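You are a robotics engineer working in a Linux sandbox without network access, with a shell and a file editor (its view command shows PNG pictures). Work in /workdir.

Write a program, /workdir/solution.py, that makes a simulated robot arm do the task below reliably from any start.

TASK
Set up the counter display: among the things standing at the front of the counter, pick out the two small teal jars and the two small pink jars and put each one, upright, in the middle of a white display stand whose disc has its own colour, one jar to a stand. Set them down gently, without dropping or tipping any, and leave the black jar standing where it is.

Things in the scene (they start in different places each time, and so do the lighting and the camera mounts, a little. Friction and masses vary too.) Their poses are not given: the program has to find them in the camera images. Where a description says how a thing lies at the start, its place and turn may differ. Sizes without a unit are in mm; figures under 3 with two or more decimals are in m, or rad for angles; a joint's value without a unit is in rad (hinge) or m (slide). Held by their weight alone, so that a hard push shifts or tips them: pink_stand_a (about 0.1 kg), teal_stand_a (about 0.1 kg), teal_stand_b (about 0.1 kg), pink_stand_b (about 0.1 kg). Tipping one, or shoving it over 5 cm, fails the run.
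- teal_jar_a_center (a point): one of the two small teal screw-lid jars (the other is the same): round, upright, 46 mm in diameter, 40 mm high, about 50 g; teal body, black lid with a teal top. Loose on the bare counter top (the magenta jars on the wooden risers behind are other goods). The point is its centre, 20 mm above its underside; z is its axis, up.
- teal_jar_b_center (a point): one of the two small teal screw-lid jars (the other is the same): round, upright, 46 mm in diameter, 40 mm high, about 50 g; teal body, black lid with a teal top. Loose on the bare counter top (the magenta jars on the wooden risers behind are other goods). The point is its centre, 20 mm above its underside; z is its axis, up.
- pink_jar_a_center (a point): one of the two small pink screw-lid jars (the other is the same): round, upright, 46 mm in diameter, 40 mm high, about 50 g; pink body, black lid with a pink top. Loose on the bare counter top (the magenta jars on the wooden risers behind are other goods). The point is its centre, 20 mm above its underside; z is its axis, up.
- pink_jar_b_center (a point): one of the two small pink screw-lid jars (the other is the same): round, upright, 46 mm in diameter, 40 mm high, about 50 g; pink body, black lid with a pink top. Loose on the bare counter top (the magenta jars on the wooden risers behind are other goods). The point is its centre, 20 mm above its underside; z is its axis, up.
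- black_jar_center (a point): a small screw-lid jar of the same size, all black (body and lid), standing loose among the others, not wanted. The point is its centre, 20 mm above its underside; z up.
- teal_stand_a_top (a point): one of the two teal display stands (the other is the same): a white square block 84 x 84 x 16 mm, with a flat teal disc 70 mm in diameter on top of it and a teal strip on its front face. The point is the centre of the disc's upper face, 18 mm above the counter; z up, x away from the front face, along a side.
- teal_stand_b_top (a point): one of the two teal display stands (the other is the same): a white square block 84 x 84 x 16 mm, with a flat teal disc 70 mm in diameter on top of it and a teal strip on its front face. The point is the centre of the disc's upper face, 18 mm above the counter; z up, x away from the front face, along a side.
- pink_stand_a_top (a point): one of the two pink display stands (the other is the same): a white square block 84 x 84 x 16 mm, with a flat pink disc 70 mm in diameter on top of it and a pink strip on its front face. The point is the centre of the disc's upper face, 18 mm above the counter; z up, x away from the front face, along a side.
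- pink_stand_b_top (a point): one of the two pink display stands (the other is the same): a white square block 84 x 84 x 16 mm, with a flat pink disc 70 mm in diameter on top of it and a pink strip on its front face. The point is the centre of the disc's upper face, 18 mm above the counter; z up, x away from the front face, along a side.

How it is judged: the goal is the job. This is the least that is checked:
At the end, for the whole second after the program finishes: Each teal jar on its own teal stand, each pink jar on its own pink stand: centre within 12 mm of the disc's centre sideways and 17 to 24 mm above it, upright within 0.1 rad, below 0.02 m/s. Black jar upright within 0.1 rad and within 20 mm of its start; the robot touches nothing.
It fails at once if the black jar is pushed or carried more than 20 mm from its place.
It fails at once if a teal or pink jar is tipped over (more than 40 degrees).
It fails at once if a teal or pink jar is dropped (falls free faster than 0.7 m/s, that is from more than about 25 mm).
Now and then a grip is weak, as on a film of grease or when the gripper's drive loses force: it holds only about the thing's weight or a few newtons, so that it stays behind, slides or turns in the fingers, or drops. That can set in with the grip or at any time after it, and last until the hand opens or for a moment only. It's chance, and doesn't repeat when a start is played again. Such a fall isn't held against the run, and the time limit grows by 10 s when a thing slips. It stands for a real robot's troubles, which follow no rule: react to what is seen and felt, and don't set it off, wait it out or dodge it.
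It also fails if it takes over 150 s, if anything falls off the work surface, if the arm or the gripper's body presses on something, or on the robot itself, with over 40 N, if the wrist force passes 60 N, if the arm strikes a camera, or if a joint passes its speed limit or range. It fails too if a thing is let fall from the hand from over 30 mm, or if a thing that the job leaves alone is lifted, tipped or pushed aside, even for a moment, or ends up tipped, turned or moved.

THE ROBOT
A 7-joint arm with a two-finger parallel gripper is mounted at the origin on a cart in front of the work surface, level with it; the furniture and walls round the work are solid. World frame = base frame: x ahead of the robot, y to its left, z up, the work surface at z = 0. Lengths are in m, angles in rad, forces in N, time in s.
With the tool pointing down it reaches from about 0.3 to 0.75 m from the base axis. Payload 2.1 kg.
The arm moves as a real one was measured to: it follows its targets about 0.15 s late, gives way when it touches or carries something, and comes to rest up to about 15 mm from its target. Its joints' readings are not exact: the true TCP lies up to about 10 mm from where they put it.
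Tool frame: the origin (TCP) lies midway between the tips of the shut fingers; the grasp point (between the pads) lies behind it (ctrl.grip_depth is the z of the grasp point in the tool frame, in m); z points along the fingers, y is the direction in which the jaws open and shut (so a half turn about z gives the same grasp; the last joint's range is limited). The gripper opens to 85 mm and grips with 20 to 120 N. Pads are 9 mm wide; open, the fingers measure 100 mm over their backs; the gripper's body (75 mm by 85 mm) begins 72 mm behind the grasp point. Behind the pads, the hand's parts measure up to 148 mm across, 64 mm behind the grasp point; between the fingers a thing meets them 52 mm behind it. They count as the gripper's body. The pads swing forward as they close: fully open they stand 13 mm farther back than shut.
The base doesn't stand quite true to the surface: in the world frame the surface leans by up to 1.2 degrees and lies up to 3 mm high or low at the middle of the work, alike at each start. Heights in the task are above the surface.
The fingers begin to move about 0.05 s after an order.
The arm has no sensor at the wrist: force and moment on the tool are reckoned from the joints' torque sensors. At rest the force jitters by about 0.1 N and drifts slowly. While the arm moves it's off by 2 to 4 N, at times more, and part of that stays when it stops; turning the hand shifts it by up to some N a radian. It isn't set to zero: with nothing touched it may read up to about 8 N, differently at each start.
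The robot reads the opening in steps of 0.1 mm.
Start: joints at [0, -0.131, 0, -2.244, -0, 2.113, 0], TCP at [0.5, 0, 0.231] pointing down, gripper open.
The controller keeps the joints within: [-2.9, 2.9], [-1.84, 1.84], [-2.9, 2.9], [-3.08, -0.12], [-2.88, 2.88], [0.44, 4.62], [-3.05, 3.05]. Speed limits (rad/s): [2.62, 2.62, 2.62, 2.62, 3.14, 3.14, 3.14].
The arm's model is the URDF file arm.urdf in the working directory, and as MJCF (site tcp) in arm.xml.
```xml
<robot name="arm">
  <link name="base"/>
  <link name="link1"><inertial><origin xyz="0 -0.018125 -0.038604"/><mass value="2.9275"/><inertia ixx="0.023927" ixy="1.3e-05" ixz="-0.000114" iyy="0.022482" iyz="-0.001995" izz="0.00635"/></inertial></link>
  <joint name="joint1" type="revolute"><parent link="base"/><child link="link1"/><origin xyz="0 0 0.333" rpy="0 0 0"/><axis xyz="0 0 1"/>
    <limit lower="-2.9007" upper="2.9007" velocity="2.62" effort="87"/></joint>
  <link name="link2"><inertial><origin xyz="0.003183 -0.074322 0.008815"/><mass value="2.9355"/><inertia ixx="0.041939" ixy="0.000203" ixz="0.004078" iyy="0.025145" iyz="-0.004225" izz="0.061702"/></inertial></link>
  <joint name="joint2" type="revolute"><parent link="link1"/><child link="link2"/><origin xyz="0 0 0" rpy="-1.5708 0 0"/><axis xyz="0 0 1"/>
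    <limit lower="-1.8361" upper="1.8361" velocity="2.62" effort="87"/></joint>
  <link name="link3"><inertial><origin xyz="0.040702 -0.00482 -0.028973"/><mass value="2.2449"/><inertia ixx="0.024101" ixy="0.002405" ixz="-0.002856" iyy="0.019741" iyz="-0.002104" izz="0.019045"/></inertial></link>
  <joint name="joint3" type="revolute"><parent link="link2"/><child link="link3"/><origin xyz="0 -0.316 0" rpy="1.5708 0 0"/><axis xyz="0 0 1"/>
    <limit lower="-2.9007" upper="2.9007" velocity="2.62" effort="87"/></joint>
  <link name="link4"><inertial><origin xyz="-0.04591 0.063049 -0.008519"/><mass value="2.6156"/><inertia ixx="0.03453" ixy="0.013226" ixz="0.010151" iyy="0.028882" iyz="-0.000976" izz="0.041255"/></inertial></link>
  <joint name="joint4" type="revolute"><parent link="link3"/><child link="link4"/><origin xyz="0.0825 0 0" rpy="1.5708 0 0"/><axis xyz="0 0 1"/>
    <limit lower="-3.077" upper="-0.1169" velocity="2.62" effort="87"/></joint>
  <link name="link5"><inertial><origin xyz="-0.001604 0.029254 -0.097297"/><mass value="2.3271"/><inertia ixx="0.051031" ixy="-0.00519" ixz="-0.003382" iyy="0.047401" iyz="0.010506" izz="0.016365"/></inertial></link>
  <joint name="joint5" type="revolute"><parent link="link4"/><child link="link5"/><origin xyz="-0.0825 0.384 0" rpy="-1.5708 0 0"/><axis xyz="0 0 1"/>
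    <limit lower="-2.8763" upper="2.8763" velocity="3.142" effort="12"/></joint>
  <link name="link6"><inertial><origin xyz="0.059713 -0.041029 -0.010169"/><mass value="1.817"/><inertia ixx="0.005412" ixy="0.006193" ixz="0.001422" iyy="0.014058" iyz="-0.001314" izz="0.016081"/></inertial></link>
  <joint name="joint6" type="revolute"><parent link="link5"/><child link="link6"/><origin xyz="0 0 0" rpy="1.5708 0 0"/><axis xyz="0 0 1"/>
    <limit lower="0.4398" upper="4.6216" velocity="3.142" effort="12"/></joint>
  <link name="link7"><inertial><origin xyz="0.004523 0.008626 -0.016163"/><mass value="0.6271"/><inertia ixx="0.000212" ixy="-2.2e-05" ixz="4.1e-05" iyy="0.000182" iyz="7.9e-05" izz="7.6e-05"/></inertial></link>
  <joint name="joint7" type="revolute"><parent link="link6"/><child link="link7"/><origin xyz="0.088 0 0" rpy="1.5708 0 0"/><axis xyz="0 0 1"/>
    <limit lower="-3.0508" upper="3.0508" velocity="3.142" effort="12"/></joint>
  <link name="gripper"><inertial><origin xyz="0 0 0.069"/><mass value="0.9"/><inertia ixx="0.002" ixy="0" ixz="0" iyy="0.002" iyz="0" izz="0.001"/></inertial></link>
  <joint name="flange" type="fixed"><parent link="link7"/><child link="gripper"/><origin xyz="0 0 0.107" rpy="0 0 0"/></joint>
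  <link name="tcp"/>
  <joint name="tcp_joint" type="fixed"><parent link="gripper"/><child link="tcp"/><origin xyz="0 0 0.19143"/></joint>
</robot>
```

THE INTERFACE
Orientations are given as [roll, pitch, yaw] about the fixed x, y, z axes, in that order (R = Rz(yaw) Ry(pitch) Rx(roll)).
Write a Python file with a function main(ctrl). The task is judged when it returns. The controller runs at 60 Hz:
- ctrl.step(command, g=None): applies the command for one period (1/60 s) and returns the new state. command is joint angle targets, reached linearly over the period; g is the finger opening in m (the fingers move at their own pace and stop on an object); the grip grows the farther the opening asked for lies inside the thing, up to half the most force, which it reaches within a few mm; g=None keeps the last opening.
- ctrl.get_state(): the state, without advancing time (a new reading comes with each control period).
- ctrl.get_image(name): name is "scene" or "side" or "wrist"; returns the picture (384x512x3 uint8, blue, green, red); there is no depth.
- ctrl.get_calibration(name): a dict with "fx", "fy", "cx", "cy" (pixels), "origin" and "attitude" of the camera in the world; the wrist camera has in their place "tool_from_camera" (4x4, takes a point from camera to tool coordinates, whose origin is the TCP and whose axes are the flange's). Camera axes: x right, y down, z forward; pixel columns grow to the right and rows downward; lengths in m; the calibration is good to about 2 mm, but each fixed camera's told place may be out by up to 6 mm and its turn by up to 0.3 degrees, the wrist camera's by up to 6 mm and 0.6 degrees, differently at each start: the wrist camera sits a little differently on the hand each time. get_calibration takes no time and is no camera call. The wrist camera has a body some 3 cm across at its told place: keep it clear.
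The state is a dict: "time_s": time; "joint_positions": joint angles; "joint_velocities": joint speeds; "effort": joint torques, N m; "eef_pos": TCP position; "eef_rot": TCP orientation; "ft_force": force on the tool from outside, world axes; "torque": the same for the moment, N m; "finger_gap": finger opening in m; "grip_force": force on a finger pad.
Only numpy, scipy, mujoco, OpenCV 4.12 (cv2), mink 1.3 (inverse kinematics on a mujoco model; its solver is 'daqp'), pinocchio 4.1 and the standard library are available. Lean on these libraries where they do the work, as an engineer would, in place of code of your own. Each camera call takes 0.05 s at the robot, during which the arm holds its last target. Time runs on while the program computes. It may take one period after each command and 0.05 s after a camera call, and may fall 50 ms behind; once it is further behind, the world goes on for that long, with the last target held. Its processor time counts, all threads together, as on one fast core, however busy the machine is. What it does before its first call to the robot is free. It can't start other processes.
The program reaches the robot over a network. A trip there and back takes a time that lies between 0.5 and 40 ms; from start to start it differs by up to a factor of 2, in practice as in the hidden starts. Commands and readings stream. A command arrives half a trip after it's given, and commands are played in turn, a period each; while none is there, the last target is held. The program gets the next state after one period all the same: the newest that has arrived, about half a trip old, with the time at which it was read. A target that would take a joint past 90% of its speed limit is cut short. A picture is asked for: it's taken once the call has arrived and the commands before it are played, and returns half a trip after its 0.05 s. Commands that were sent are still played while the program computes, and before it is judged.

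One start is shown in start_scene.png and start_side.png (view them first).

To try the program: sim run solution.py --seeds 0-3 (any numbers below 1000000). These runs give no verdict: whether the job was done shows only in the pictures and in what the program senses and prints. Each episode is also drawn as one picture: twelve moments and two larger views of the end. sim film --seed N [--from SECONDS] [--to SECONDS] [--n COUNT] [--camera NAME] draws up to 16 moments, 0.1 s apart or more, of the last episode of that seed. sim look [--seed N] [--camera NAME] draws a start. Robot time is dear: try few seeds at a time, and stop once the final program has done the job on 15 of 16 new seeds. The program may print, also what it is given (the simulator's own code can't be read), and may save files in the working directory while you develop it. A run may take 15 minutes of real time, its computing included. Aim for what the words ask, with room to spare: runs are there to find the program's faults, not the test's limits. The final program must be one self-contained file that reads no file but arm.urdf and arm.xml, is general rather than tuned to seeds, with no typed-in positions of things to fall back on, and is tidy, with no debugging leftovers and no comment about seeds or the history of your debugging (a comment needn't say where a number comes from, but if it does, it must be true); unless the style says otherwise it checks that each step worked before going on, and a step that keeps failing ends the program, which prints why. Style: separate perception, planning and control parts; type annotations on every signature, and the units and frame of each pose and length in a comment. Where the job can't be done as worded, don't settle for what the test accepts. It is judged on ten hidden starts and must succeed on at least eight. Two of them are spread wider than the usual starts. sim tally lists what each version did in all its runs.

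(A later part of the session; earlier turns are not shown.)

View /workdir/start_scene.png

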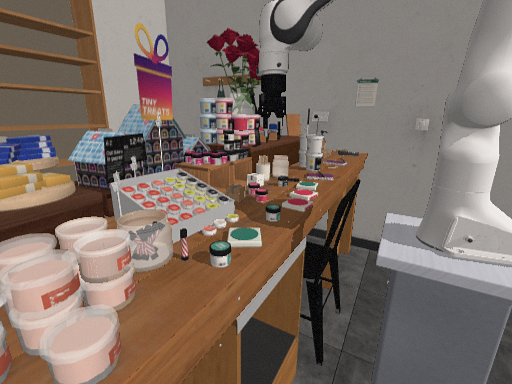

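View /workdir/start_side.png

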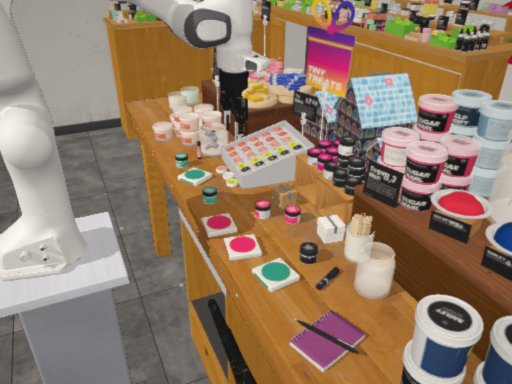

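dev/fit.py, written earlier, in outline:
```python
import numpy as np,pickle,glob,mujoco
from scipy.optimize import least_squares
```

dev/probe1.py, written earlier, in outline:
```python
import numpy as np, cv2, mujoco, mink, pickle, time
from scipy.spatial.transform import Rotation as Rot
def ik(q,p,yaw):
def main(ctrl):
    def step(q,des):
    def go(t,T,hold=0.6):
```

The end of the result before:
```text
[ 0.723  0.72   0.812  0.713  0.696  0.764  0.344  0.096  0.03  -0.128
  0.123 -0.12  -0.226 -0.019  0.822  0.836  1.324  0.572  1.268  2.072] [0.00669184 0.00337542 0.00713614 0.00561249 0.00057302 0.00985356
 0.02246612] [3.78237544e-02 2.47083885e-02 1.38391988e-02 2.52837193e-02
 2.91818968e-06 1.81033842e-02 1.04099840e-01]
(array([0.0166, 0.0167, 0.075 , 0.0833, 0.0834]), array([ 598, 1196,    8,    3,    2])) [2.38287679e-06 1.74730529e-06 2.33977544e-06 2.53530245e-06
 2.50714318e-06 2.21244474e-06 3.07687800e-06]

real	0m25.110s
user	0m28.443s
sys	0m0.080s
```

```bash
cd /workdir; python3 -c "import matplotlib" ; cat > dev/fit2.py <<'E'
import sys;sys.path.insert(0,'dev')
from fit import *
import fit
np.set_printoptions(precision=3,suppress=True,linewidth=200)
V=np.gradient(Q,T,axis=0);A=np.gradient(V,T,axis=0)
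# inverse-dynamics regression on moving joints
best=[]
for delay in (0,1,2,3,4,5):
  rows=[];y=[]
  J=np.zeros((6,7));M=np.zeros((7,7))
  for k in range(10,len(T)-2):
    if T[k+2]-T[k-6]>0.14: continue
    d.qpos[:]=Q[k];d.qvel[:]=V[k];mujoco.mj_forward(m,d);mujoco.mj_jacBody(m,d,J[:3],J[3:],8);mujoco.mj_fullM(m,M,d.qM)
    e=QC[k-delay]-Q[k];tau=M@A[k]+d.qfrc_bias
    for j in range(7):
      if abs(V[k,j])>0.02:
        o=np.eye(7)[j]
        rows.append(np.r_[o*(Kq*e)[j],(J[:3].T@J[:3]@e)[j],(J[3:].T@J[3:]@e)[j],-o*V[k,j],-(J[:3].T@J[:3]@V[k])[j],-(J[3:].T@J[3:]@V[k])[j],-o*np.sign(V[k,j]),o]);y.append(tau[j])
  R=np.array(rows);y=np.array(y)
  y=y-R[:,:7].sum(1);R=R[:,7:]
  x=np.linalg.lstsq(R,y,rcond=None)[0];print(delay,(R@x-y).std(),x)
E
python3 dev/fit2.py
```

```text
Traceback (most recent call last):
  File "<string>", line 1, in <module>
    import matplotlib
ModuleNotFoundError: No module named 'matplotlib'
Traceback (most recent call last):
  File "/workdir/dev/fit2.py", line 13, in <module>
    d.qpos[:]=Q[k];d.qvel[:]=V[k];mujoco.mj_forward(m,d);mujoco.mj_jacBody(m,d,J[:3],J[3:],8);mujoco.mj_fullM(m,M,d.qM)
                                                                                              ~~~~~~~~~~~~~~~^^^^^^^^^^
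TypeError: mj_fullM(): incompatible function arguments. The following argument types are supported:
    1. (m: mujoco._structs.MjModel, d: mujoco._structs.MjData, dst: typing.Annotated[numpy.typing.NDArray[numpy.float64], "[m, n]", "flags.writeable", "flags.c_contiguous"]) -> None

Invoked with: <mujoco._structs.MjModel object at 0x7f40b8f9aaf0>, array([[0., 0., 0., 0., 0., 0., 0.],
       [0., 0., 0., 0., 0., 0., 0.],
       [0., 0., 0., 0., 0., 0., 0.],
       [0., 0., 0., 0., 0., 0., 0.],
       [0., 0., 0., 0., 0., 0., 0.],
       [0., 0., 0., 0., 0., 0., 0.],
       [0., 0., 0., 0., 0., 0., 0.]]), array([ 1.409,  2.198, -0.013,  1.48 , -0.014,  1.251,  1.15 , -0.017, -0.97 , -0.016,  0.114,  0.017,  0.018, -0.006,  0.021,  0.11 ,  0.003,  0.188, -0.002, -0.126, -0.002,  0.028,  0.   ,  0.001,
       -0.001, -0.003, -0.001, -0.003])
```

```bash
cd /workdir; sed -i 's/mujoco.mj_fullM(m,M,d.qM)/mujoco.mj_fullM(m,d,M)/' dev/fit2.py; python3 dev/fit2.py
```

```text
0 0.19307676631582513 [283.463  -6.56    7.226   5.272   1.344   6.762   0.      3.845   1.38   30.193  -0.719   1.314   0.971   0.558   0.55   -0.      0.303   0.091   0.223   0.364   0.044  -0.045   0.     -0.303
   0.018]
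1 0.16358504498647664 [361.652  -4.772   6.765   5.266   3.307   6.622   0.      3.54    1.288  34.789  -0.35    1.281   1.062   0.547   0.578  -0.      0.314   0.109   0.202   0.467   0.059  -0.104   0.     -0.314
   0.024]
2 0.13363730156870043 [455.714  -1.54    6.356   5.417   4.502   6.466   0.      3.194   1.226  38.221   0.173   1.233   1.169   0.568   0.613   0.      0.347   0.148   0.175   0.6     0.064  -0.185   0.     -0.347
   0.035]
3 0.10420628996319752 [566.359   3.972   6.032   5.785   4.674   6.271  -0.      2.782   1.208  39.562   0.89    1.156   1.289   0.642   0.655   0.      0.415   0.218   0.139   0.775   0.056  -0.295   0.     -0.415
   0.054]
4 0.08197953541576102 [691.83   11.575   5.785   6.369   3.818   6.041  -0.      2.306   1.226  37.944   1.672   1.052   1.417   0.766   0.703   0.      0.516   0.318   0.093   0.986   0.035  -0.432   0.     -0.516
   0.08 ]
5 0.09312151594563706 [825.78   18.38    5.503   7.005   2.395   5.847   0.      1.848   1.213  33.077   2.134   0.948   1.538   0.895   0.758  -0.      0.602   0.408   0.045   1.191   0.008  -0.563   0.     -0.602
   0.103]
```

```bash
cd /workdir; cat > dev/fit3.py <<'E'
import sys;sys.path.insert(0,'dev')
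from fit import *
np.set_printoptions(precision=3,suppress=True,linewidth=200)
def sim(p):
    mujoco.mj_resetData(m,d);d.qpos[:]=Q[0];m.dof_frictionloss[:]=np.abs(p[:7]);out=[];J=np.zeros((6,7))
    m.dof_damping[:]=np.abs(p[14:21])
    for k in range(len(T)):
      for rep in range(1 if k==0 else round((T[k]-T[k-1])*60)):
        mujoco.mj_forward(m,d)
        mujoco.mj_jacBody(m,d,J[:3],J[3:],8)
        Kp=J.T@np.diag(Kx*np.repeat(p[21:23],3))@J+np.diag(Kq);Kd=J.T@np.diag(Kxd*np.repeat(p[23:25],3))@J
        for j in range(8):
            u=np.clip(k-1+j/8-p[25],0,len(T)-1.001);i=int(u);qc=QC[i]+(QC[i+1]-QC[i])*(u-i)
            d.qfrc_applied[:]=Kp@(qc-d.qpos)-Kd@d.qvel+p[7:14];mujoco.mj_step(m,d)
      out.append(d.qpos.copy())
    return np.array(out)
if __name__=='__main__':
    p0=np.r_[1.05,1.4,.77,.7,.7,.5,.3,.1,.9,.03,-.4,0,-.5,.08,5.8,6.3,4,6,3,2.3,1.2,.92,.8,1,.5,3.5]
    f=lambda p:np.r_[(sim(p)-Q).ravel(),1e-2*(p-p0)]
    def jac(p):
        f0=f(p);return np.array([(f(p+.02*e)-f0)/.02 for e in np.eye(len(p))]).T
    r=least_squares(f,p0,jac,max_nfev=15)
    print(r.x,(sim(r.x)-Q).std(0)*1000);np.save('dev/p.npy',r.x)
E
time python3 dev/fit3.py
```

```text
[ 1.077  1.418  0.812  0.606  0.352  0.77   0.257  0.097  0.729  0.032 -0.228  0.031 -0.147  0.065  5.542  5.494  4.966  6.165  3.59   2.195  1.05   0.864  0.456  0.855  0.556  4.371] [0.705 0.719 0.547 0.56  0.184 0.722 0.543]

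real	1m52.699s
user	2m1.482s
sys	0m0.072s
```

```bash
cd /workdir; python3 -c "
import cv2,numpy as np,pickle,glob
F=sorted(glob.glob('dev/p1_*'))
a=pickle.load(open(F[0],'rb'));b=pickle.load(open(F[1],'rb'))
print(a[0]['wrist'],b[0]['wrist'])
cr=[a[1][0][0][180:308,40:296],b[1][10][0][130:258,256:512],a[1][1][0][90:218,170:426],b[1][2][0][230:358,200:456]]
cr=[cv2.resize(c,None,fx=3,fy=3,interpolation=cv2.INTER_NEAREST) for c in cr]
cv2.imwrite('dev/m.png',np.vstack([np.hstack(cr[:2]),np.hstack(cr[2:])]))
for im,pts in [(a[1][0][0],[(80,125),(300,118),(480,90),(243,225),(170,130),(230,130),(30,110),(260,140),(85,262)]),(a[1][1][0],[(250,170),(212,150),(30,230)]),(b[1][4][0],[(365,280)]),(b[1][2][0],[(380,215)])]:
  h=cv2.cvtColor(im,cv2.COLOR_BGR2HSV)
  for x,y in pts: print((x,y),im[y,x],h[y,x])
"
```

View /workdir/dev/m.png

```text
{'fx': 422.3269460063272, 'fy': 422.3269460063272, 'cx': 253.32260484438117, 'cy': 191.2278799010815, 'tool_from_camera': array([[ 9.66169464e-04,  9.72362876e-01,  2.33472704e-01,
        -6.54759759e-02],
       [-9.99998974e-01,  1.18639888e-03, -8.02842283e-04,
         1.12810356e-02],
       [-1.05764579e-03, -2.33471688e-01,  9.72363025e-01,
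        -1.70928798e-01],
       [ 0.00000000e+00,  0.00000000e+00,  0.00000000e+00,
         1.00000000e+00]])} {'fx': 422.3269460063272, 'fy': 422.3269460063272, 'cx': 253.32260484438117, 'cy': 191.2278799010815, 'tool_from_camera': array([[ 9.66169464e-04,  9.72362876e-01,  2.33472704e-01,
        -6.54725790e-02],
       [-9.99998974e-01,  1.18639888e-03, -8.02842283e-04,
         1.12853205e-02],
       [-1.05764579e-03, -2.33471688e-01,  9.72363025e-01,
        -1.70932515e-01],
       [ 0.00000000e+00,  0.00000000e+00,  0.00000000e+00,
         1.00000000e+00]])}
(80, 125) [149 177  93] [ 80 121 177]
(300, 118) [ 62  42 142] [174 180 142]
(480, 90) [120  80 241] [173 170 241]
(243, 225) [ 59  40 135] [174 179 135]
(170, 130) [ 65 130 189] [ 16 167 189]
(230, 130) [30 61 96] [ 14 175  96]
(30, 110) [219 235 241] [ 22  23 241]
(260, 140) [128 141 145] [ 23  30 145]
(85, 262) [59 62 64] [18 20 64]
(250, 170) [ 90 109  51] [ 80 136 109]
(212, 150) [201 227 150] [ 80  86 227]
(30, 230) [155 107 188] [162 110 188]
(365, 280) [ 91 100 106] [ 18  36 106]
(380, 215) [121  88 222] [173 154 222]
```

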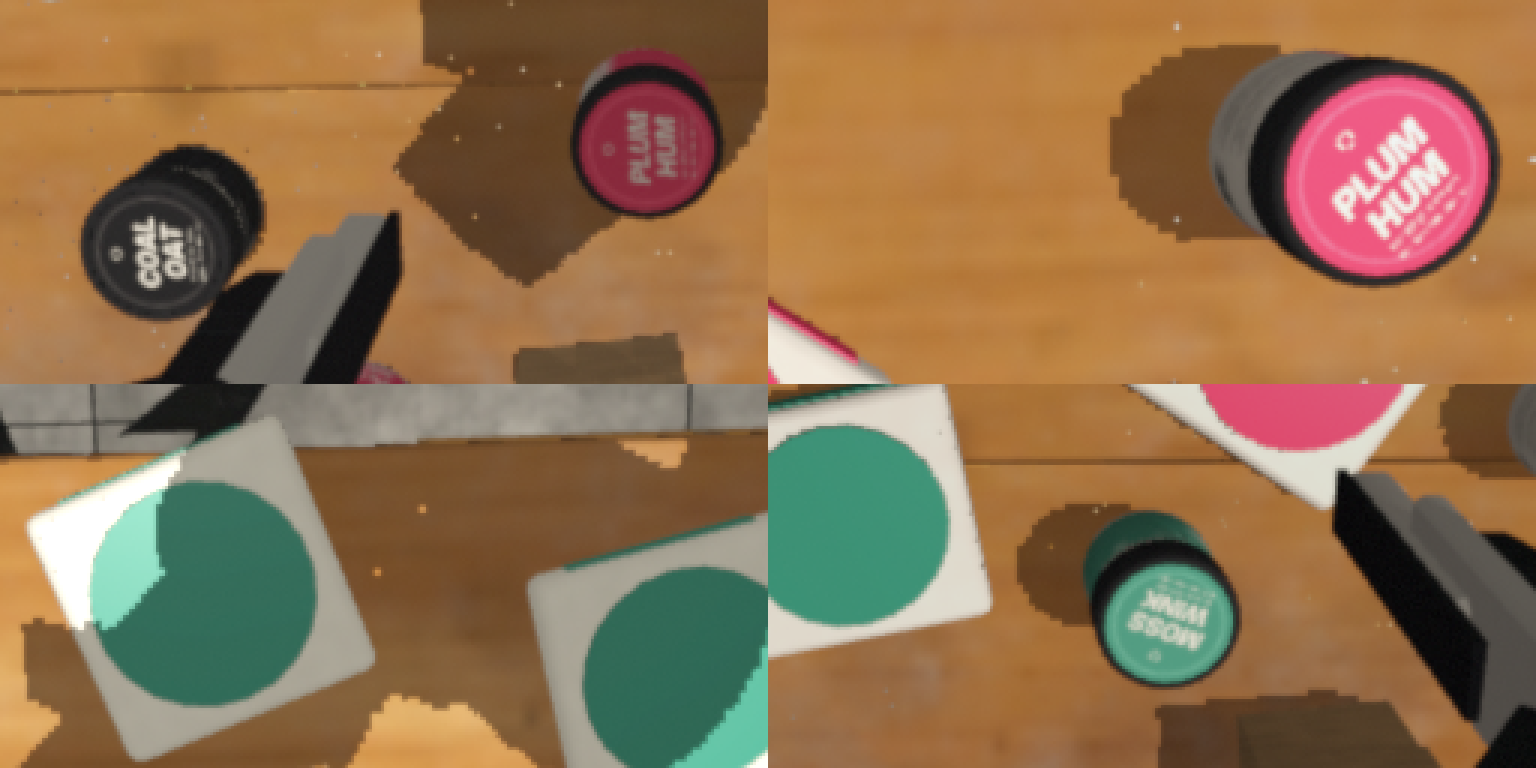

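```bash
cd /workdir; cat > dev/det.py <<'E'
import numpy as np,cv2,pickle,glob,mujoco,time
from scipy.spatial.transform import Rotation as Rot
from scipy.optimize import least_squares
np.set_printoptions(precision=3,suppress=True,linewidth=200)
m=mujoco.MjModel.from_xml_path('arm.xml');d=mujoco.MjData(m)
def fk(q):
    d.qpos[:]=q;mujoco.mj_kinematics(m,d);T=np.eye(4);T[:3,:3]=d.site_xmat[0].reshape(3,3);T[:3,3]=d.site_xpos[0];return T
HUE={'teal':(68,95),'pink':(166,179)}
def fit(p):
    s=np.linalg.lstsq(np.c_[2*p,np.ones(len(p))],(p**2).sum(1),rcond=None)[0];return s[:2],np.sqrt(max(s[2]+s[:2]@s[:2],0))
rng=np.random.default_rng(0)
def ransac(p,tol):
    t=p[rng.integers(len(p),size=(60,3))]
    A=np.concatenate([2*t,np.ones((60,3,1))],2);ok=np.abs(np.linalg.det(A))>1e-6
    if not ok.any(): return None
    s=np.linalg.solve(A[ok],(t[ok]**2).sum(2)[...,None])[...,0];r=np.sqrt(s[:,2]+(s[:,:2]**2).sum(1))
    inl=np.abs(np.linalg.norm(p[None]-s[:,None,:2],axis=2)-r[:,None])<tol*r[:,None]
    inl&=(r<np.ptp(p,axis=0).max())[:,None]
    b=inl[inl.sum(1).argmax()]
    return fit(p[b]) if b.sum()>10 else None
def detect(im,K,R):
    hsv=cv2.cvtColor(im,cv2.COLOR_BGR2HSV);out=[];f=im.astype(np.float32)
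    H=R@np.linalg.inv(K)
    def level(px):
        r=np.c_[px,np.ones(len(px))]@H.T;return r[:,:2]/-r[:,2:]
    def pix(p):
        r=np.concatenate([p,-np.ones(p.shape[:-1]+(1,))],-1)@np.linalg.inv(H).T;return r[...,:2]/r[...,2:]
    for col,(a,b) in HUE.items():
        ch=(f[...,2]-f[...,1])*(1 if col=='pink' else -1)
        mask=cv2.inRange(hsv,(a,60,45),(b,255,255))
        for c in cv2.findContours(mask,cv2.RETR_LIST,cv2.CHAIN_APPROX_NONE)[0]:
            if cv2.contourArea(c,True)>-500: continue
            r=ransac(level(c[:,0]),.04)
            if r is None: continue
            cen,rad=r
            an=np.linspace(0,2*np.pi,72,endpoint=False);u=np.c_[np.cos(an),np.sin(an)]
            off=np.arange(-3,3.01,.25)/K[0,0]
            g=pix(cen+u[:,None]*(rad+off)[None,:,None]).astype(np.float32)
            pr=cv2.remap(ch,g[...,0],g[...,1],cv2.INTER_LINEAR,borderValue=np.nan)
            hi=pr[:,:6].max(1);lo=pr[:,12:].min(1);half=(hi+lo)/2
            k=np.argmax((pr<half[:,None])&(np.arange(25)>5),1);i=np.arange(72)
            ok=(hi>20)&(lo<.5*hi)&(pr[i,k-1]>=half)&(k>0)
            if ok.sum()<20: continue
            e=off[k-1]+(off[1]-off[0])*(pr[i,k-1]-half)/np.maximum(pr[i,k-1]-pr[i,k],1e-3)
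            p=(cen+u*(rad+e)[:,None])[ok]
            for it in range(2):
                cen,rad=fit(p);res=(np.linalg.norm(p-cen,axis=1)-rad)*K[0,0];p=p[np.abs(res)<.8]
                if len(p)<10:break
            if len(p)<25: continue
            cen,rad=fit(p)
            out.append((col,pix(cen),rad,len(p)/72,res.std(),cen))
    return out
if __name__=='__main__':
  for F in sorted(glob.glob('dev/p1_*')):
    cal,shots,log=pickle.load(open(F,'rb'));w=cal['wrist'];K=np.array([[w['fx'],0,w['cx']],[0,w['fy'],w['cy']],[0,0,1]]);X=w['tool_from_camera']
    obs=[];L=[]
    for k,(im,s) in enumerate(shots[:11]):
        T=fk(s['joint_positions'])@X;t=time.time();D=detect(im,K,T[:3,:3]);t=time.time()-t
        for col,px,rad,cov,res,cen in D:
            kind='disc' if rad*(T[2,3]-.03)>.028 else 'lid';z=.018 if kind=='disc' else .04
            P=np.r_[T[:2,3]+cen*(T[2,3]-z),z]
            print(k,col,kind,P*1000,'r %.1f cov %.2f res %.2f t %.3f'%(rad*(T[2,3]-z)*1000,cov,res,t))
            if cov>.8:
                j=[i for i,l in enumerate(L) if np.linalg.norm(l[0]-P)<.025]
                if not j: L.append((P,kind));j=[len(L)-1]
                obs.append((k,j[0],px,rad,kind))
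    def res(x):
        Dx=np.eye(4);Dx[:3,:3]=Rot.from_rotvec(x[3:6]).as_matrix();Xc=X@Dx;Xc[:3,3]+=x[:3]
        Ts=[fk(s['joint_positions']+x[6:13])@Xc for im,s in shots[:11]];P=x[19:].reshape(-1,3);r=[]
        for k,j,px,rad,kind in obs:
            T=Ts[k];c=T[:3,:3].T@(P[j]-T[:3,3]);n=c[:2]/c[2];n=n*(1+x[18]*(n@n))
            r+=[*((n*K[0,0]*(1+x[13])+K[:2,2]+x[14:16]*400-px)/.3),(rad*(T[2,3]-P[j,2])/((.035 if kind=='disc' else .0205+x[16]))-1-x[17])/.006]
        return np.r_[r,x[:3]/.004,x[3:6]/.007,x[6:13]/.004,x[13:16]/.005,x[16]/.002,x[17]/.005,x[18]/.03]
    r=least_squares(res,np.r_[np.zeros(19),np.ravel([l[0] for l in L])],loss='soft_l1');x=r.x;sd=np.sqrt(np.diag(np.linalg.inv(r.jac.T@r.jac)))
    print('rms',r.fun[:3*len(obs)].reshape(-1,3).std(0));print(x[:19]*1000);print(sd[:19]*1000);print([l[1] for l in L]);print(x[19:].reshape(-1,3)*1000)
E
python3 dev/det.py
```

```text
0 teal disc [ 465.889 -168.158   18.   ] r 34.8 cov 1.00 res 0.23 t 0.018
0 pink lid [556.132  -9.373  40.   ] r 20.4 cov 1.00 res 0.11 t 0.018
0 pink disc [459.529  32.973  18.   ] r 34.6 cov 1.00 res 0.12 t 0.018
0 pink disc [432.654 186.6    18.   ] r 34.2 cov 0.81 res 0.20 t 0.018
1 teal lid [ 521.836 -252.333   40.   ] r 20.5 cov 1.00 res 0.24 t 0.004
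1 teal disc [ 454.223 -171.55    18.   ] r 34.1 cov 1.00 res 0.18 t 0.004
1 teal disc [ 426.205 -322.626   18.   ] r 34.4 cov 1.00 res 0.14 t 0.004
2 teal lid [ 528.487 -252.347   40.   ] r 20.8 cov 0.60 res 0.23 t 0.006
2 teal disc [ 460.597 -168.892   18.   ] r 34.5 cov 1.00 res 0.15 t 0.006
2 teal disc [ 431.94  -322.482   18.   ] r 34.8 cov 1.00 res 0.27 t 0.006
2 pink disc [453.716  29.37   18.   ] r 34.2 cov 1.00 res 0.18 t 0.006
3 teal disc [ 466.296 -167.503   18.   ] r 34.9 cov 1.00 res 0.25 t 0.007
3 pink lid [556.898  -8.379  40.   ] r 20.5 cov 1.00 res 0.18 t 0.007
3 pink disc [459.533  33.946  18.   ] r 34.7 cov 1.00 res 0.15 t 0.007
3 pink disc [432.27  187.934  18.   ] r 34.4 cov 0.83 res 0.23 t 0.007
4 pink lid [562.422  -7.648  40.   ] r 21.0 cov 0.53 res 0.19 t 0.005
4 pink disc [464.272  36.481  18.   ] r 35.0 cov 1.00 res 0.24 t 0.005
4 pink disc [436.939 192.663  18.   ] r 34.8 cov 1.00 res 0.17 t 0.005
5 teal lid [446.165 428.775  40.   ] r 20.9 cov 1.00 res 0.19 t 0.004
5 pink disc [440.827 195.418  18.   ] r 35.0 cov 1.00 res 0.24 t 0.004
6 teal disc [ 466.213 -166.498   18.   ] r 34.9 cov 1.00 res 0.28 t 0.007
6 pink lid [556.749  -7.236  40.   ] r 20.6 cov 1.00 res 0.21 t 0.007
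6 pink disc [459.181  35.061  18.   ] r 34.7 cov 1.00 res 0.18 t 0.007
6 pink disc [431.618 189.07   18.   ] r 34.4 cov 0.68 res 0.24 t 0.007
7 teal disc [ 465.701 -164.868   18.   ] r 34.9 cov 0.36 res 0.14 t 0.006
7 pink disc [432.118 190.     18.   ] r 34.3 cov 0.67 res 0.26 t 0.006
7 pink lid [556.4    -5.774  40.   ] r 20.5 cov 1.00 res 0.13 t 0.006
7 pink disc [459.383  36.118  18.   ] r 34.7 cov 1.00 res 0.18 t 0.006
8 teal disc [ 464.708 -166.622   18.   ] r 34.5 cov 0.60 res 0.20 t 0.005
8 pink lid [555.186  -8.007  40.   ] r 20.6 cov 0.88 res 0.23 t 0.005
8 pink disc [458.12   34.839  18.   ] r 34.7 cov 1.00 res 0.16 t 0.005
9 teal disc [ 466.208 -166.445   18.   ] r 35.0 cov 1.00 res 0.30 t 0.006
9 pink lid [556.741  -7.215  40.   ] r 20.5 cov 1.00 res 0.18 t 0.006
9 pink disc [459.142  35.061  18.   ] r 34.7 cov 1.00 res 0.19 t 0.006
9 pink disc [431.554 189.129  18.   ] r 34.4 cov 0.67 res 0.23 t 0.006
10 teal disc [ 465.192 -163.267   18.   ] r 35.2 cov 0.60 res 0.38 t 0.005
10 pink lid [555.205  -3.396  40.   ] r 20.2 cov 0.40 res 0.18 t 0.005
10 pink disc [457.548  38.497  18.   ] r 34.8 cov 1.00 res 0.29 t 0.005
rms [0.13  0.148 1.282]
[ 0.791  1.787  1.423  3.429  4.877  7.996  0.     0.016 -0.4   -5.658 17.206 -9.753  1.316  0.842 -1.569  1.36   0.1   -4.524  2.396]
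[1.591 1.765 3.985 4.407 3.656 6.705 4.    3.688 3.064 4.526 4.053 5.703 4.106 3.997 3.738 4.344 0.105 4.899 9.913]
['disc', 'lid', 'disc', 'disc', 'lid', 'disc', 'lid']
[[ 453.408 -159.155   11.733]
 [ 546.108   -3.311   36.148]
 [ 450.722   41.324   12.977]
 [ 426.501  197.182   14.053]
 [ 518.316 -243.428   35.915]
 [ 421.837 -311.325   10.856]
 [ 435.197  426.741   42.793]]
0 teal lid [588.353 -84.593  40.   ] r 20.7 cov 0.78 res 0.17 t 0.009
0 teal disc [ 566.421 -187.152   18.   ] r 34.6 cov 0.99 res 0.24 t 0.009
0 teal disc [ 464.351 -194.859   18.   ] r 34.4 cov 1.00 res 0.23 t 0.009
0 pink lid [533.054  55.753  40.   ] r 20.3 cov 1.00 res 0.10 t 0.009
0 pink disc [504.577 -40.78   18.   ] r 34.4 cov 1.00 res 0.15 t 0.009
0 pink lid [439.768 109.21   40.   ] r 20.1 cov 1.00 res 0.10 t 0.009
1 teal disc [ 555.118 -191.771   18.   ] r 34.1 cov 0.74 res 0.20 t 0.008
1 teal disc [ 454.202 -200.718   18.   ] r 34.0 cov 1.00 res 0.13 t 0.008
1 pink disc [ 438.466 -330.611   18.   ] r 34.2 cov 1.00 res 0.12 t 0.008
2 teal lid [582.948 -86.467  40.   ] r 20.5 cov 1.00 res 0.17 t 0.007
2 teal disc [ 561.295 -188.983   18.   ] r 34.3 cov 1.00 res 0.18 t 0.007
2 teal disc [ 459.482 -197.604   18.   ] r 34.1 cov 1.00 res 0.12 t 0.007
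2 pink lid [527.544  51.941  40.   ] r 20.2 cov 0.83 res 0.14 t 0.007
2 pink disc [499.291 -44.079  18.   ] r 34.3 cov 1.00 res 0.18 t 0.007
2 pink disc [ 443.48  -328.558   18.   ] r 34.6 cov 1.00 res 0.22 t 0.007
3 teal lid [588.644 -84.142  40.   ] r 20.8 cov 0.68 res 0.14 t 0.006
3 teal disc [ 566.59  -186.686   18.   ] r 34.7 cov 1.00 res 0.30 t 0.006
3 teal disc [ 464.095 -194.484   18.   ] r 34.5 cov 1.00 res 0.25 t 0.006
3 pink lid [533.008  56.514  40.   ] r 20.4 cov 1.00 res 0.11 t 0.006
3 pink disc [504.406 -40.154  18.   ] r 34.5 cov 1.00 res 0.17 t 0.006
3 pink lid [439.243 110.014  40.   ] r 20.2 cov 1.00 res 0.11 t 0.006
4 teal lid [592.251 -82.07   40.   ] r 20.7 cov 0.57 res 0.20 t 0.005
4 teal lid [467.159 329.539  40.   ] r 20.7 cov 1.00 res 0.19 t 0.005
4 pink lid [537.018  59.654  40.   ] r 20.5 cov 0.74 res 0.15 t 0.005
4 pink disc [508.123 -36.655  18.   ] r 34.7 cov 1.00 res 0.28 t 0.005
4 pink lid [442.785 114.352  40.   ] r 20.3 cov 1.00 res 0.08 t 0.005
5 teal lid [470.499 333.162  40.   ] r 20.8 cov 1.00 res 0.10 t 0.003
5 pink lid [445.312 118.693  40.   ] r 20.1 cov 0.83 res 0.18 t 0.003
6 teal lid [588.182 -83.226  40.   ] r 20.6 cov 0.44 res 0.12 t 0.006
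6 teal disc [ 566.491 -185.604   18.   ] r 34.7 cov 0.60 res 0.30 t 0.006
6 teal disc [ 463.956 -193.518   18.   ] r 34.5 cov 0.83 res 0.31 t 0.006
6 pink lid [532.635  57.316  40.   ] r 20.4 cov 1.00 res 0.14 t 0.006
6 pink disc [504.102 -39.363  18.   ] r 34.5 cov 1.00 res 0.20 t 0.006
6 pink lid [438.823 110.674  40.   ] r 20.1 cov 1.00 res 0.12 t 0.006
7 teal lid [583.599 -79.636  40.   ] r 20.6 cov 1.00 res 0.12 t 0.006
7 teal disc [ 561.567 -182.681   18.   ] r 34.7 cov 0.42 res 0.14 t 0.006
7 pink lid [434.666 113.258  40.   ] r 20.1 cov 1.00 res 0.13 t 0.006
7 pink lid [528.031  60.239  40.   ] r 20.3 cov 0.89 res 0.13 t 0.006
7 pink disc [499.631 -36.438  18.   ] r 34.5 cov 1.00 res 0.16 t 0.006
8 teal disc [ 462.627 -198.4     18.   ] r 34.1 cov 0.39 res 0.18 t 0.005
8 teal lid [587.563 -89.34   40.   ] r 20.8 cov 1.00 res 0.19 t 0.005
8 pink disc [503.229 -44.631  18.   ] r 34.6 cov 1.00 res 0.25 t 0.005
8 pink lid [531.543  52.073  40.   ] r 20.4 cov 1.00 res 0.10 t 0.005
8 pink lid [437.822 105.852  40.   ] r 20.1 cov 1.00 res 0.07 t 0.005
9 teal disc [ 566.524 -185.547   18.   ] r 34.8 cov 0.60 res 0.25 t 0.006
9 teal disc [ 463.947 -193.53    18.   ] r 34.5 cov 0.85 res 0.31 t 0.006
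9 pink lid [532.641  57.317  40.   ] r 20.4 cov 1.00 res 0.14 t 0.006
9 pink disc [504.127 -39.329  18.   ] r 34.5 cov 1.00 res 0.20 t 0.006
9 pink lid [438.798 110.671  40.   ] r 20.2 cov 1.00 res 0.12 t 0.006
10 teal disc [ 462.626 -190.581   18.   ] r 34.8 cov 0.36 res 0.18 t 0.005
10 pink lid [531.279  60.13   40.   ] r 20.4 cov 1.00 res 0.22 t 0.005
10 pink disc [502.84  -36.671  18.   ] r 34.7 cov 0.83 res 0.31 t 0.005
10 pink lid [437.07  112.938  40.   ] r 20.1 cov 1.00 res 0.17 t 0.005
rms [0.326 0.211 1.239]
[ -4.035   1.439   1.945   0.718  -2.661   1.41    0.     -0.907  -0.507  -4.449  17.438 -10.1     0.576  -4.131  -1.126   0.595  -0.011  -5.663  -3.323]
[1.254 1.124 4.01  2.973 2.153 4.413 4.    3.584 2.501 3.598 2.417 4.089 3.612 3.707 2.7   3.397 0.063 3.886 5.993]
['disc', 'disc', 'lid', 'disc', 'lid', 'disc', 'lid', 'lid']
[[ 551.86  -183.669   11.094]
 [ 449.535 -191.203   10.224]
 [ 521.89    60.156   35.574]
 [ 492.023  -36.306   11.537]
 [ 428.815  115.995   34.624]
 [ 431.576 -323.       9.552]
 [ 574.658  -81.093   35.956]
 [ 455.426  331.012   38.607]]
```

```bash
cd /workdir; cat > dev/ctl.py <<'E'
import sys;sys.path.insert(0,'dev')
import numpy as np,mujoco,collections
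from probe1 import ik
np.set_printoptions(precision=2,suppress=True,linewidth=200)
p=np.load('dev/p.npy')
Kq=np.array([40,30,50,25,35,25,10.]);Kx=np.array([750,750,750,15,15,15.]);Kxd=np.array([37,37,37,2,2,2.])
class Plant:
    def __init__(s,q,delay,fs):
        s.m=m=mujoco.MjModel.from_xml_path('arm.xml');m.opt.gravity[:]=0;m.opt.timestep=1/480;m.opt.integrator=3;s.d=mujoco.MjData(m)
        m.dof_solimp[:,:2]=0.9999; m.dof_solref[:,0]=0.005;m.dof_frictionloss[:]=p[:7]*fs;m.dof_damping[:]=p[14:21];s.d.qpos[:]=q;s.h=[q.copy()]*10;s.delay=delay
    def step(s,qc):
        m,d=s.m,s.d;s.h.append(qc.copy());J=np.zeros((6,7));mujoco.mj_forward(m,d);mujoco.mj_jacBody(m,d,J[:3],J[3:],8)
        Kp=J.T@np.diag(Kx*np.repeat(p[21:23],3))@J+np.diag(Kq);Kd=J.T@np.diag(Kxd*np.repeat(p[23:25],3))@J
        for j in range(8):
            a,b=s.h[-2-s.delay],s.h[-1-s.delay];d.qfrc_applied[:]=Kp@(a+(b-a)*j/8-d.qpos)-Kd@d.qvel+p[7:14];mujoco.mj_step(m,d)
        return d.qpos.copy()
m=mujoco.MjModel.from_xml_path('arm.xml');d=mujoco.MjData(m)
def fk(q):
    d.qpos[:]=q;mujoco.mj_forward(m,d);return d.site_xpos[0].copy(),d.site_xmat[0].reshape(3,3).copy()
q0=np.array([0,-0.131,0,-2.244,0,2.113,0]);ref=[];q=q0;cur=np.array([.5,0,.231,0]);ends=[];kinds=[]
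for t,T in [([.45,-.3,.11,.3],1.6),([.453,-.302,.11,.3],.3),([.453,-.302,.015,.3],1.2),([.453,-.302,.08,.3],.8),([.56,.1,.08,-.3],2),([.56,.1,.04,-.3],.8),([.558,.102,.04,-.3],.3),([.558,.102,.025,-.3],1),([.558,.102,.11,-.3],.8),([.44,.42,.11,0],1.6),([.44,.42,.015,0],1.2)]:
    n=int(T*60);t=np.array(t);a=len(ref)
    for i in range(1,n+31):
        u=min(i/n,1);u=u**3*(10-15*u+6*u*u);x=cur+(t-cur)*u;q=ik(q,x[:3],x[3]);ref.append(q)
    cur=t;ends.append((a,len(ref)))
ref=np.array(ref)
def run(ki,kf,ke,dl=4,fs=1,v0=.01,lag=5,kp=0,kd=1,verbose=False):
    P=Plant(q0,dl,fs);I=np.zeros(7);qm=q0;Q=[];fr=np.zeros(7);J=np.zeros((6,7))
    for k in range(len(ref)):
        v=(ref[k]-ref[max(k-1,0)])*60;e=ref[max(k-lag-1,0)]-qm
        fk(ref[k]);mujoco.mj_jacBody(m,d,J[:3],J[3:],8)
        Kp=J.T@np.diag([650]*3+[7]*3)@J+np.diag(Kq);Kd=J.T@np.diag([32]*3+[1.1]*3)@J+np.diag(p[14:21])
        I+=ki*e/60
        fr=np.tanh((v+ke*e)/v0)
        qm=P.step(ref[k]+I+kp*e+np.linalg.solve(Kp,kd*Kd@v+kf*p[:7]*fr));Q.append(qm)
    E=np.array([fk(Q[k])[0]-fk(ref[max(k-lag,0)])[0] for k in range(len(ref))])*1000
    A=np.array([np.linalg.norm(fk(Q[k])[1]-fk(ref[max(k-lag,0)])[1])/1.414 for k in range(len(ref))])*57.3
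    fin=np.array([np.linalg.norm(E[b-1]) for a,b in ends]);mx=np.array([np.linalg.norm(E[a:b,:2],axis=1).max() for a,b in ends])
    print((ki,kf,ke,kp,dl,fs),'final %.2f %.2f'%(fin.mean(),fin.max()),'ang %.2f'%A[[b-1 for a,b in ends]].max(),'vel %.1f'%max(np.linalg.norm(E[b-1]-E[b-7])*10 for a,b in ends),'maxz %.1f'%abs(E[:,2]).max(),mx)
run(0,0,0,kd=0);run(2,0,0,kd=0,lag=10)
for ki in(0,1,2):
  for kf in (.7,.9):
    for ke in(0,2,5): run(ki,kf,ke)
for dl in(3,5,6):
  for fs in(.75,1,1.3): run(1.5,.8,4,dl,fs)
E
python3 dev/ctl.py
```

```text
(0, 0, 0, 0, 4, 1) final 4.28 6.52 ang 1.57 vel 0.9 maxz 23.0 [22.25  7.76  8.19  9.36 20.23  9.53  5.64  5.92 10.79 21.32  8.14]
(2, 0, 0, 0, 4, 1) final 3.56 6.23 ang 0.81 vel 20.7 maxz 9.4 [ 9.5   4.98  3.24 13.01  9.35  8.73  3.01  3.79 15.89 12.38  9.13]
(0, 0.7, 0, 0, 4, 1) final 3.65 4.87 ang 0.78 vel 0.0 maxz 9.6 [6.77 1.99 3.44 3.22 8.03 3.6  2.2  1.29 3.93 8.99 3.22]
(0, 0.7, 2, 0, 4, 1) final 2.57 3.73 ang 0.65 vel 4.4 maxz 9.5 [6.77 1.22 3.03 2.77 7.95 3.2  1.49 2.05 3.44 8.94 2.83]
(0, 0.7, 5, 0, 4, 1) final 2.35 3.48 ang 0.57 vel 7.8 maxz 9.5 [6.78 1.16 3.   2.71 7.93 3.02 1.05 2.28 3.38 8.93 2.76]
(0, 0.9, 0, 0, 4, 1) final 4.08 5.22 ang 0.90 vel 0.0 maxz 10.1 [7.47 2.74 2.6  4.09 8.59 2.88 2.43 1.52 5.16 9.44 2.71]
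(0, 0.9, 2, 0, 4, 1) final 2.04 3.22 ang 0.45 vel 11.1 maxz 10.1 [7.47 0.55 1.96 1.94 8.47 2.1  1.47 1.16 2.28 9.48 1.72]
(0, 0.9, 5, 0, 4, 1) final 1.70 2.61 ang 0.32 vel 14.1 maxz 10.0 [7.47 0.83 2.22 1.95 8.44 2.   0.77 1.35 2.27 9.45 1.86]
(1, 0.7, 0, 0, 4, 1) final 3.07 5.73 ang 0.66 vel 8.4 maxz 13.0 [6.44 2.59 3.39 5.4  6.26 4.98 2.65 2.13 6.23 7.53 5.38]
(1, 0.7, 2, 0, 4, 1) final 2.29 3.55 ang 0.51 vel 19.6 maxz 13.1 [6.44 1.66 2.45 3.76 6.2  4.55 1.92 1.64 4.57 7.7  4.62]
(1, 0.7, 5, 0, 4, 1) final 2.07 3.04 ang 0.45 vel 18.3 maxz 12.9 [6.45 1.81 2.25 3.4  6.1  4.24 1.86 1.52 4.73 7.99 4.44]
(1, 0.9, 0, 0, 4, 1) final 3.55 6.81 ang 0.90 vel 10.5 maxz 13.6 [6.71 3.3  3.84 7.01 6.71 4.18 3.22 3.67 6.88 7.8  4.72]
(1, 0.9, 2, 0, 4, 1) final 2.55 3.38 ang 0.38 vel 19.5 maxz 13.7 [6.71 2.09 3.35 2.76 6.08 3.88 2.47 1.67 3.05 7.53 4.06]
(1, 0.9, 5, 0, 4, 1) final 2.21 3.11 ang 0.27 vel 23.9 maxz 13.4 [6.72 2.34 2.34 2.34 6.23 3.72 1.72 0.57 2.49 7.7  3.85]
(2, 0.7, 0, 0, 4, 1) final 3.89 7.63 ang 0.93 vel 24.0 maxz 14.8 [6.15 3.36 3.39 9.43 6.97 4.91 3.2  4.11 8.37 9.54 6.15]
(2, 0.7, 2, 0, 4, 1) final 3.48 5.66 ang 0.57 vel 32.6 maxz 14.7 [6.14 3.68 3.5  4.97 6.74 4.73 2.67 2.52 5.12 7.6  5.7 ]
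(2, 0.7, 5, 0, 4, 1) final 3.12 5.09 ang 0.51 vel 31.6 maxz 14.5 [6.14 3.53 2.88 4.64 6.43 4.32 2.29 2.34 4.74 7.63 4.73]
(2, 0.9, 0, 0, 4, 1) final 4.14 7.06 ang 0.76 vel 23.5 maxz 14.9 [6.2  4.1  3.85 8.69 6.97 4.25 4.28 5.59 7.65 9.06 5.28]
(2, 0.9, 2, 0, 4, 1) final 3.34 5.36 ang 0.41 vel 35.7 maxz 14.9 [6.2  4.1  3.85 3.12 5.86 3.56 2.42 2.04 3.14 7.59 4.34]
(2, 0.9, 5, 0, 4, 1) final 2.82 4.58 ang 0.26 vel 39.0 maxz 14.7 [6.2  3.67 2.78 2.65 5.42 2.99 1.81 1.15 3.09 7.6  4.27]
(1.5, 0.8, 4, 0, 3, 0.75) final 2.92 6.14 ang 0.27 vel 33.6 maxz 13.5 [ 9.29  5.31  2.62  2.2   8.91  4.38  1.18  0.97  2.2  10.74  5.68]
(1.5, 0.8, 4, 0, 3, 1) final 3.31 6.15 ang 0.38 vel 23.9 maxz 13.2 [ 8.97  5.19  2.52  3.44  8.49  4.36  2.03  1.81  4.05 10.51  5.96]
(1.5, 0.8, 4, 0, 3, 1.3) final 2.96 6.13 ang 0.42 vel 19.3 maxz 12.4 [ 8.68  5.17  2.23  4.28  8.05  4.63  1.26  1.49  6.87 10.32  5.94]
(1.5, 0.8, 4, 0, 5, 0.75) final 2.09 4.63 ang 0.24 vel 26.0 maxz 15.7 [6.8  2.53 1.4  1.51 6.64 2.21 1.54 0.77 1.89 8.3  2.2 ]
(1.5, 0.8, 4, 0, 5, 1) final 2.34 4.46 ang 0.46 vel 18.6 maxz 15.5 [6.5  2.2  2.7  3.42 8.04 3.64 2.01 1.19 3.63 7.38 3.91]
(1.5, 0.8, 4, 0, 5, 1.3) final 2.31 5.58 ang 0.81 vel 8.2 maxz 14.9 [7.69 2.29 2.9  4.89 8.41 4.77 2.66 2.34 7.29 7.67 5.28]
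(1.5, 0.8, 4, 0, 6, 0.75) final 2.04 5.03 ang 0.23 vel 15.3 maxz 17.4 [ 9.54  2.28  1.55  1.44  8.09  0.94  1.68  0.69  2.33 12.02  1.05]
(1.5, 0.8, 4, 0, 6, 1) final 2.05 4.72 ang 0.52 vel 10.0 maxz 17.2 [ 9.78  1.52  2.75  3.55 10.95  3.41  2.05  1.58  3.77 12.71  3.65]
(1.5, 0.8, 4, 0, 6, 1.3) final 2.76 5.84 ang 0.89 vel 6.8 maxz 16.8 [10.91  3.47  4.15  5.55  7.95  5.12  2.5   2.45  7.45 10.27  5.38]
```

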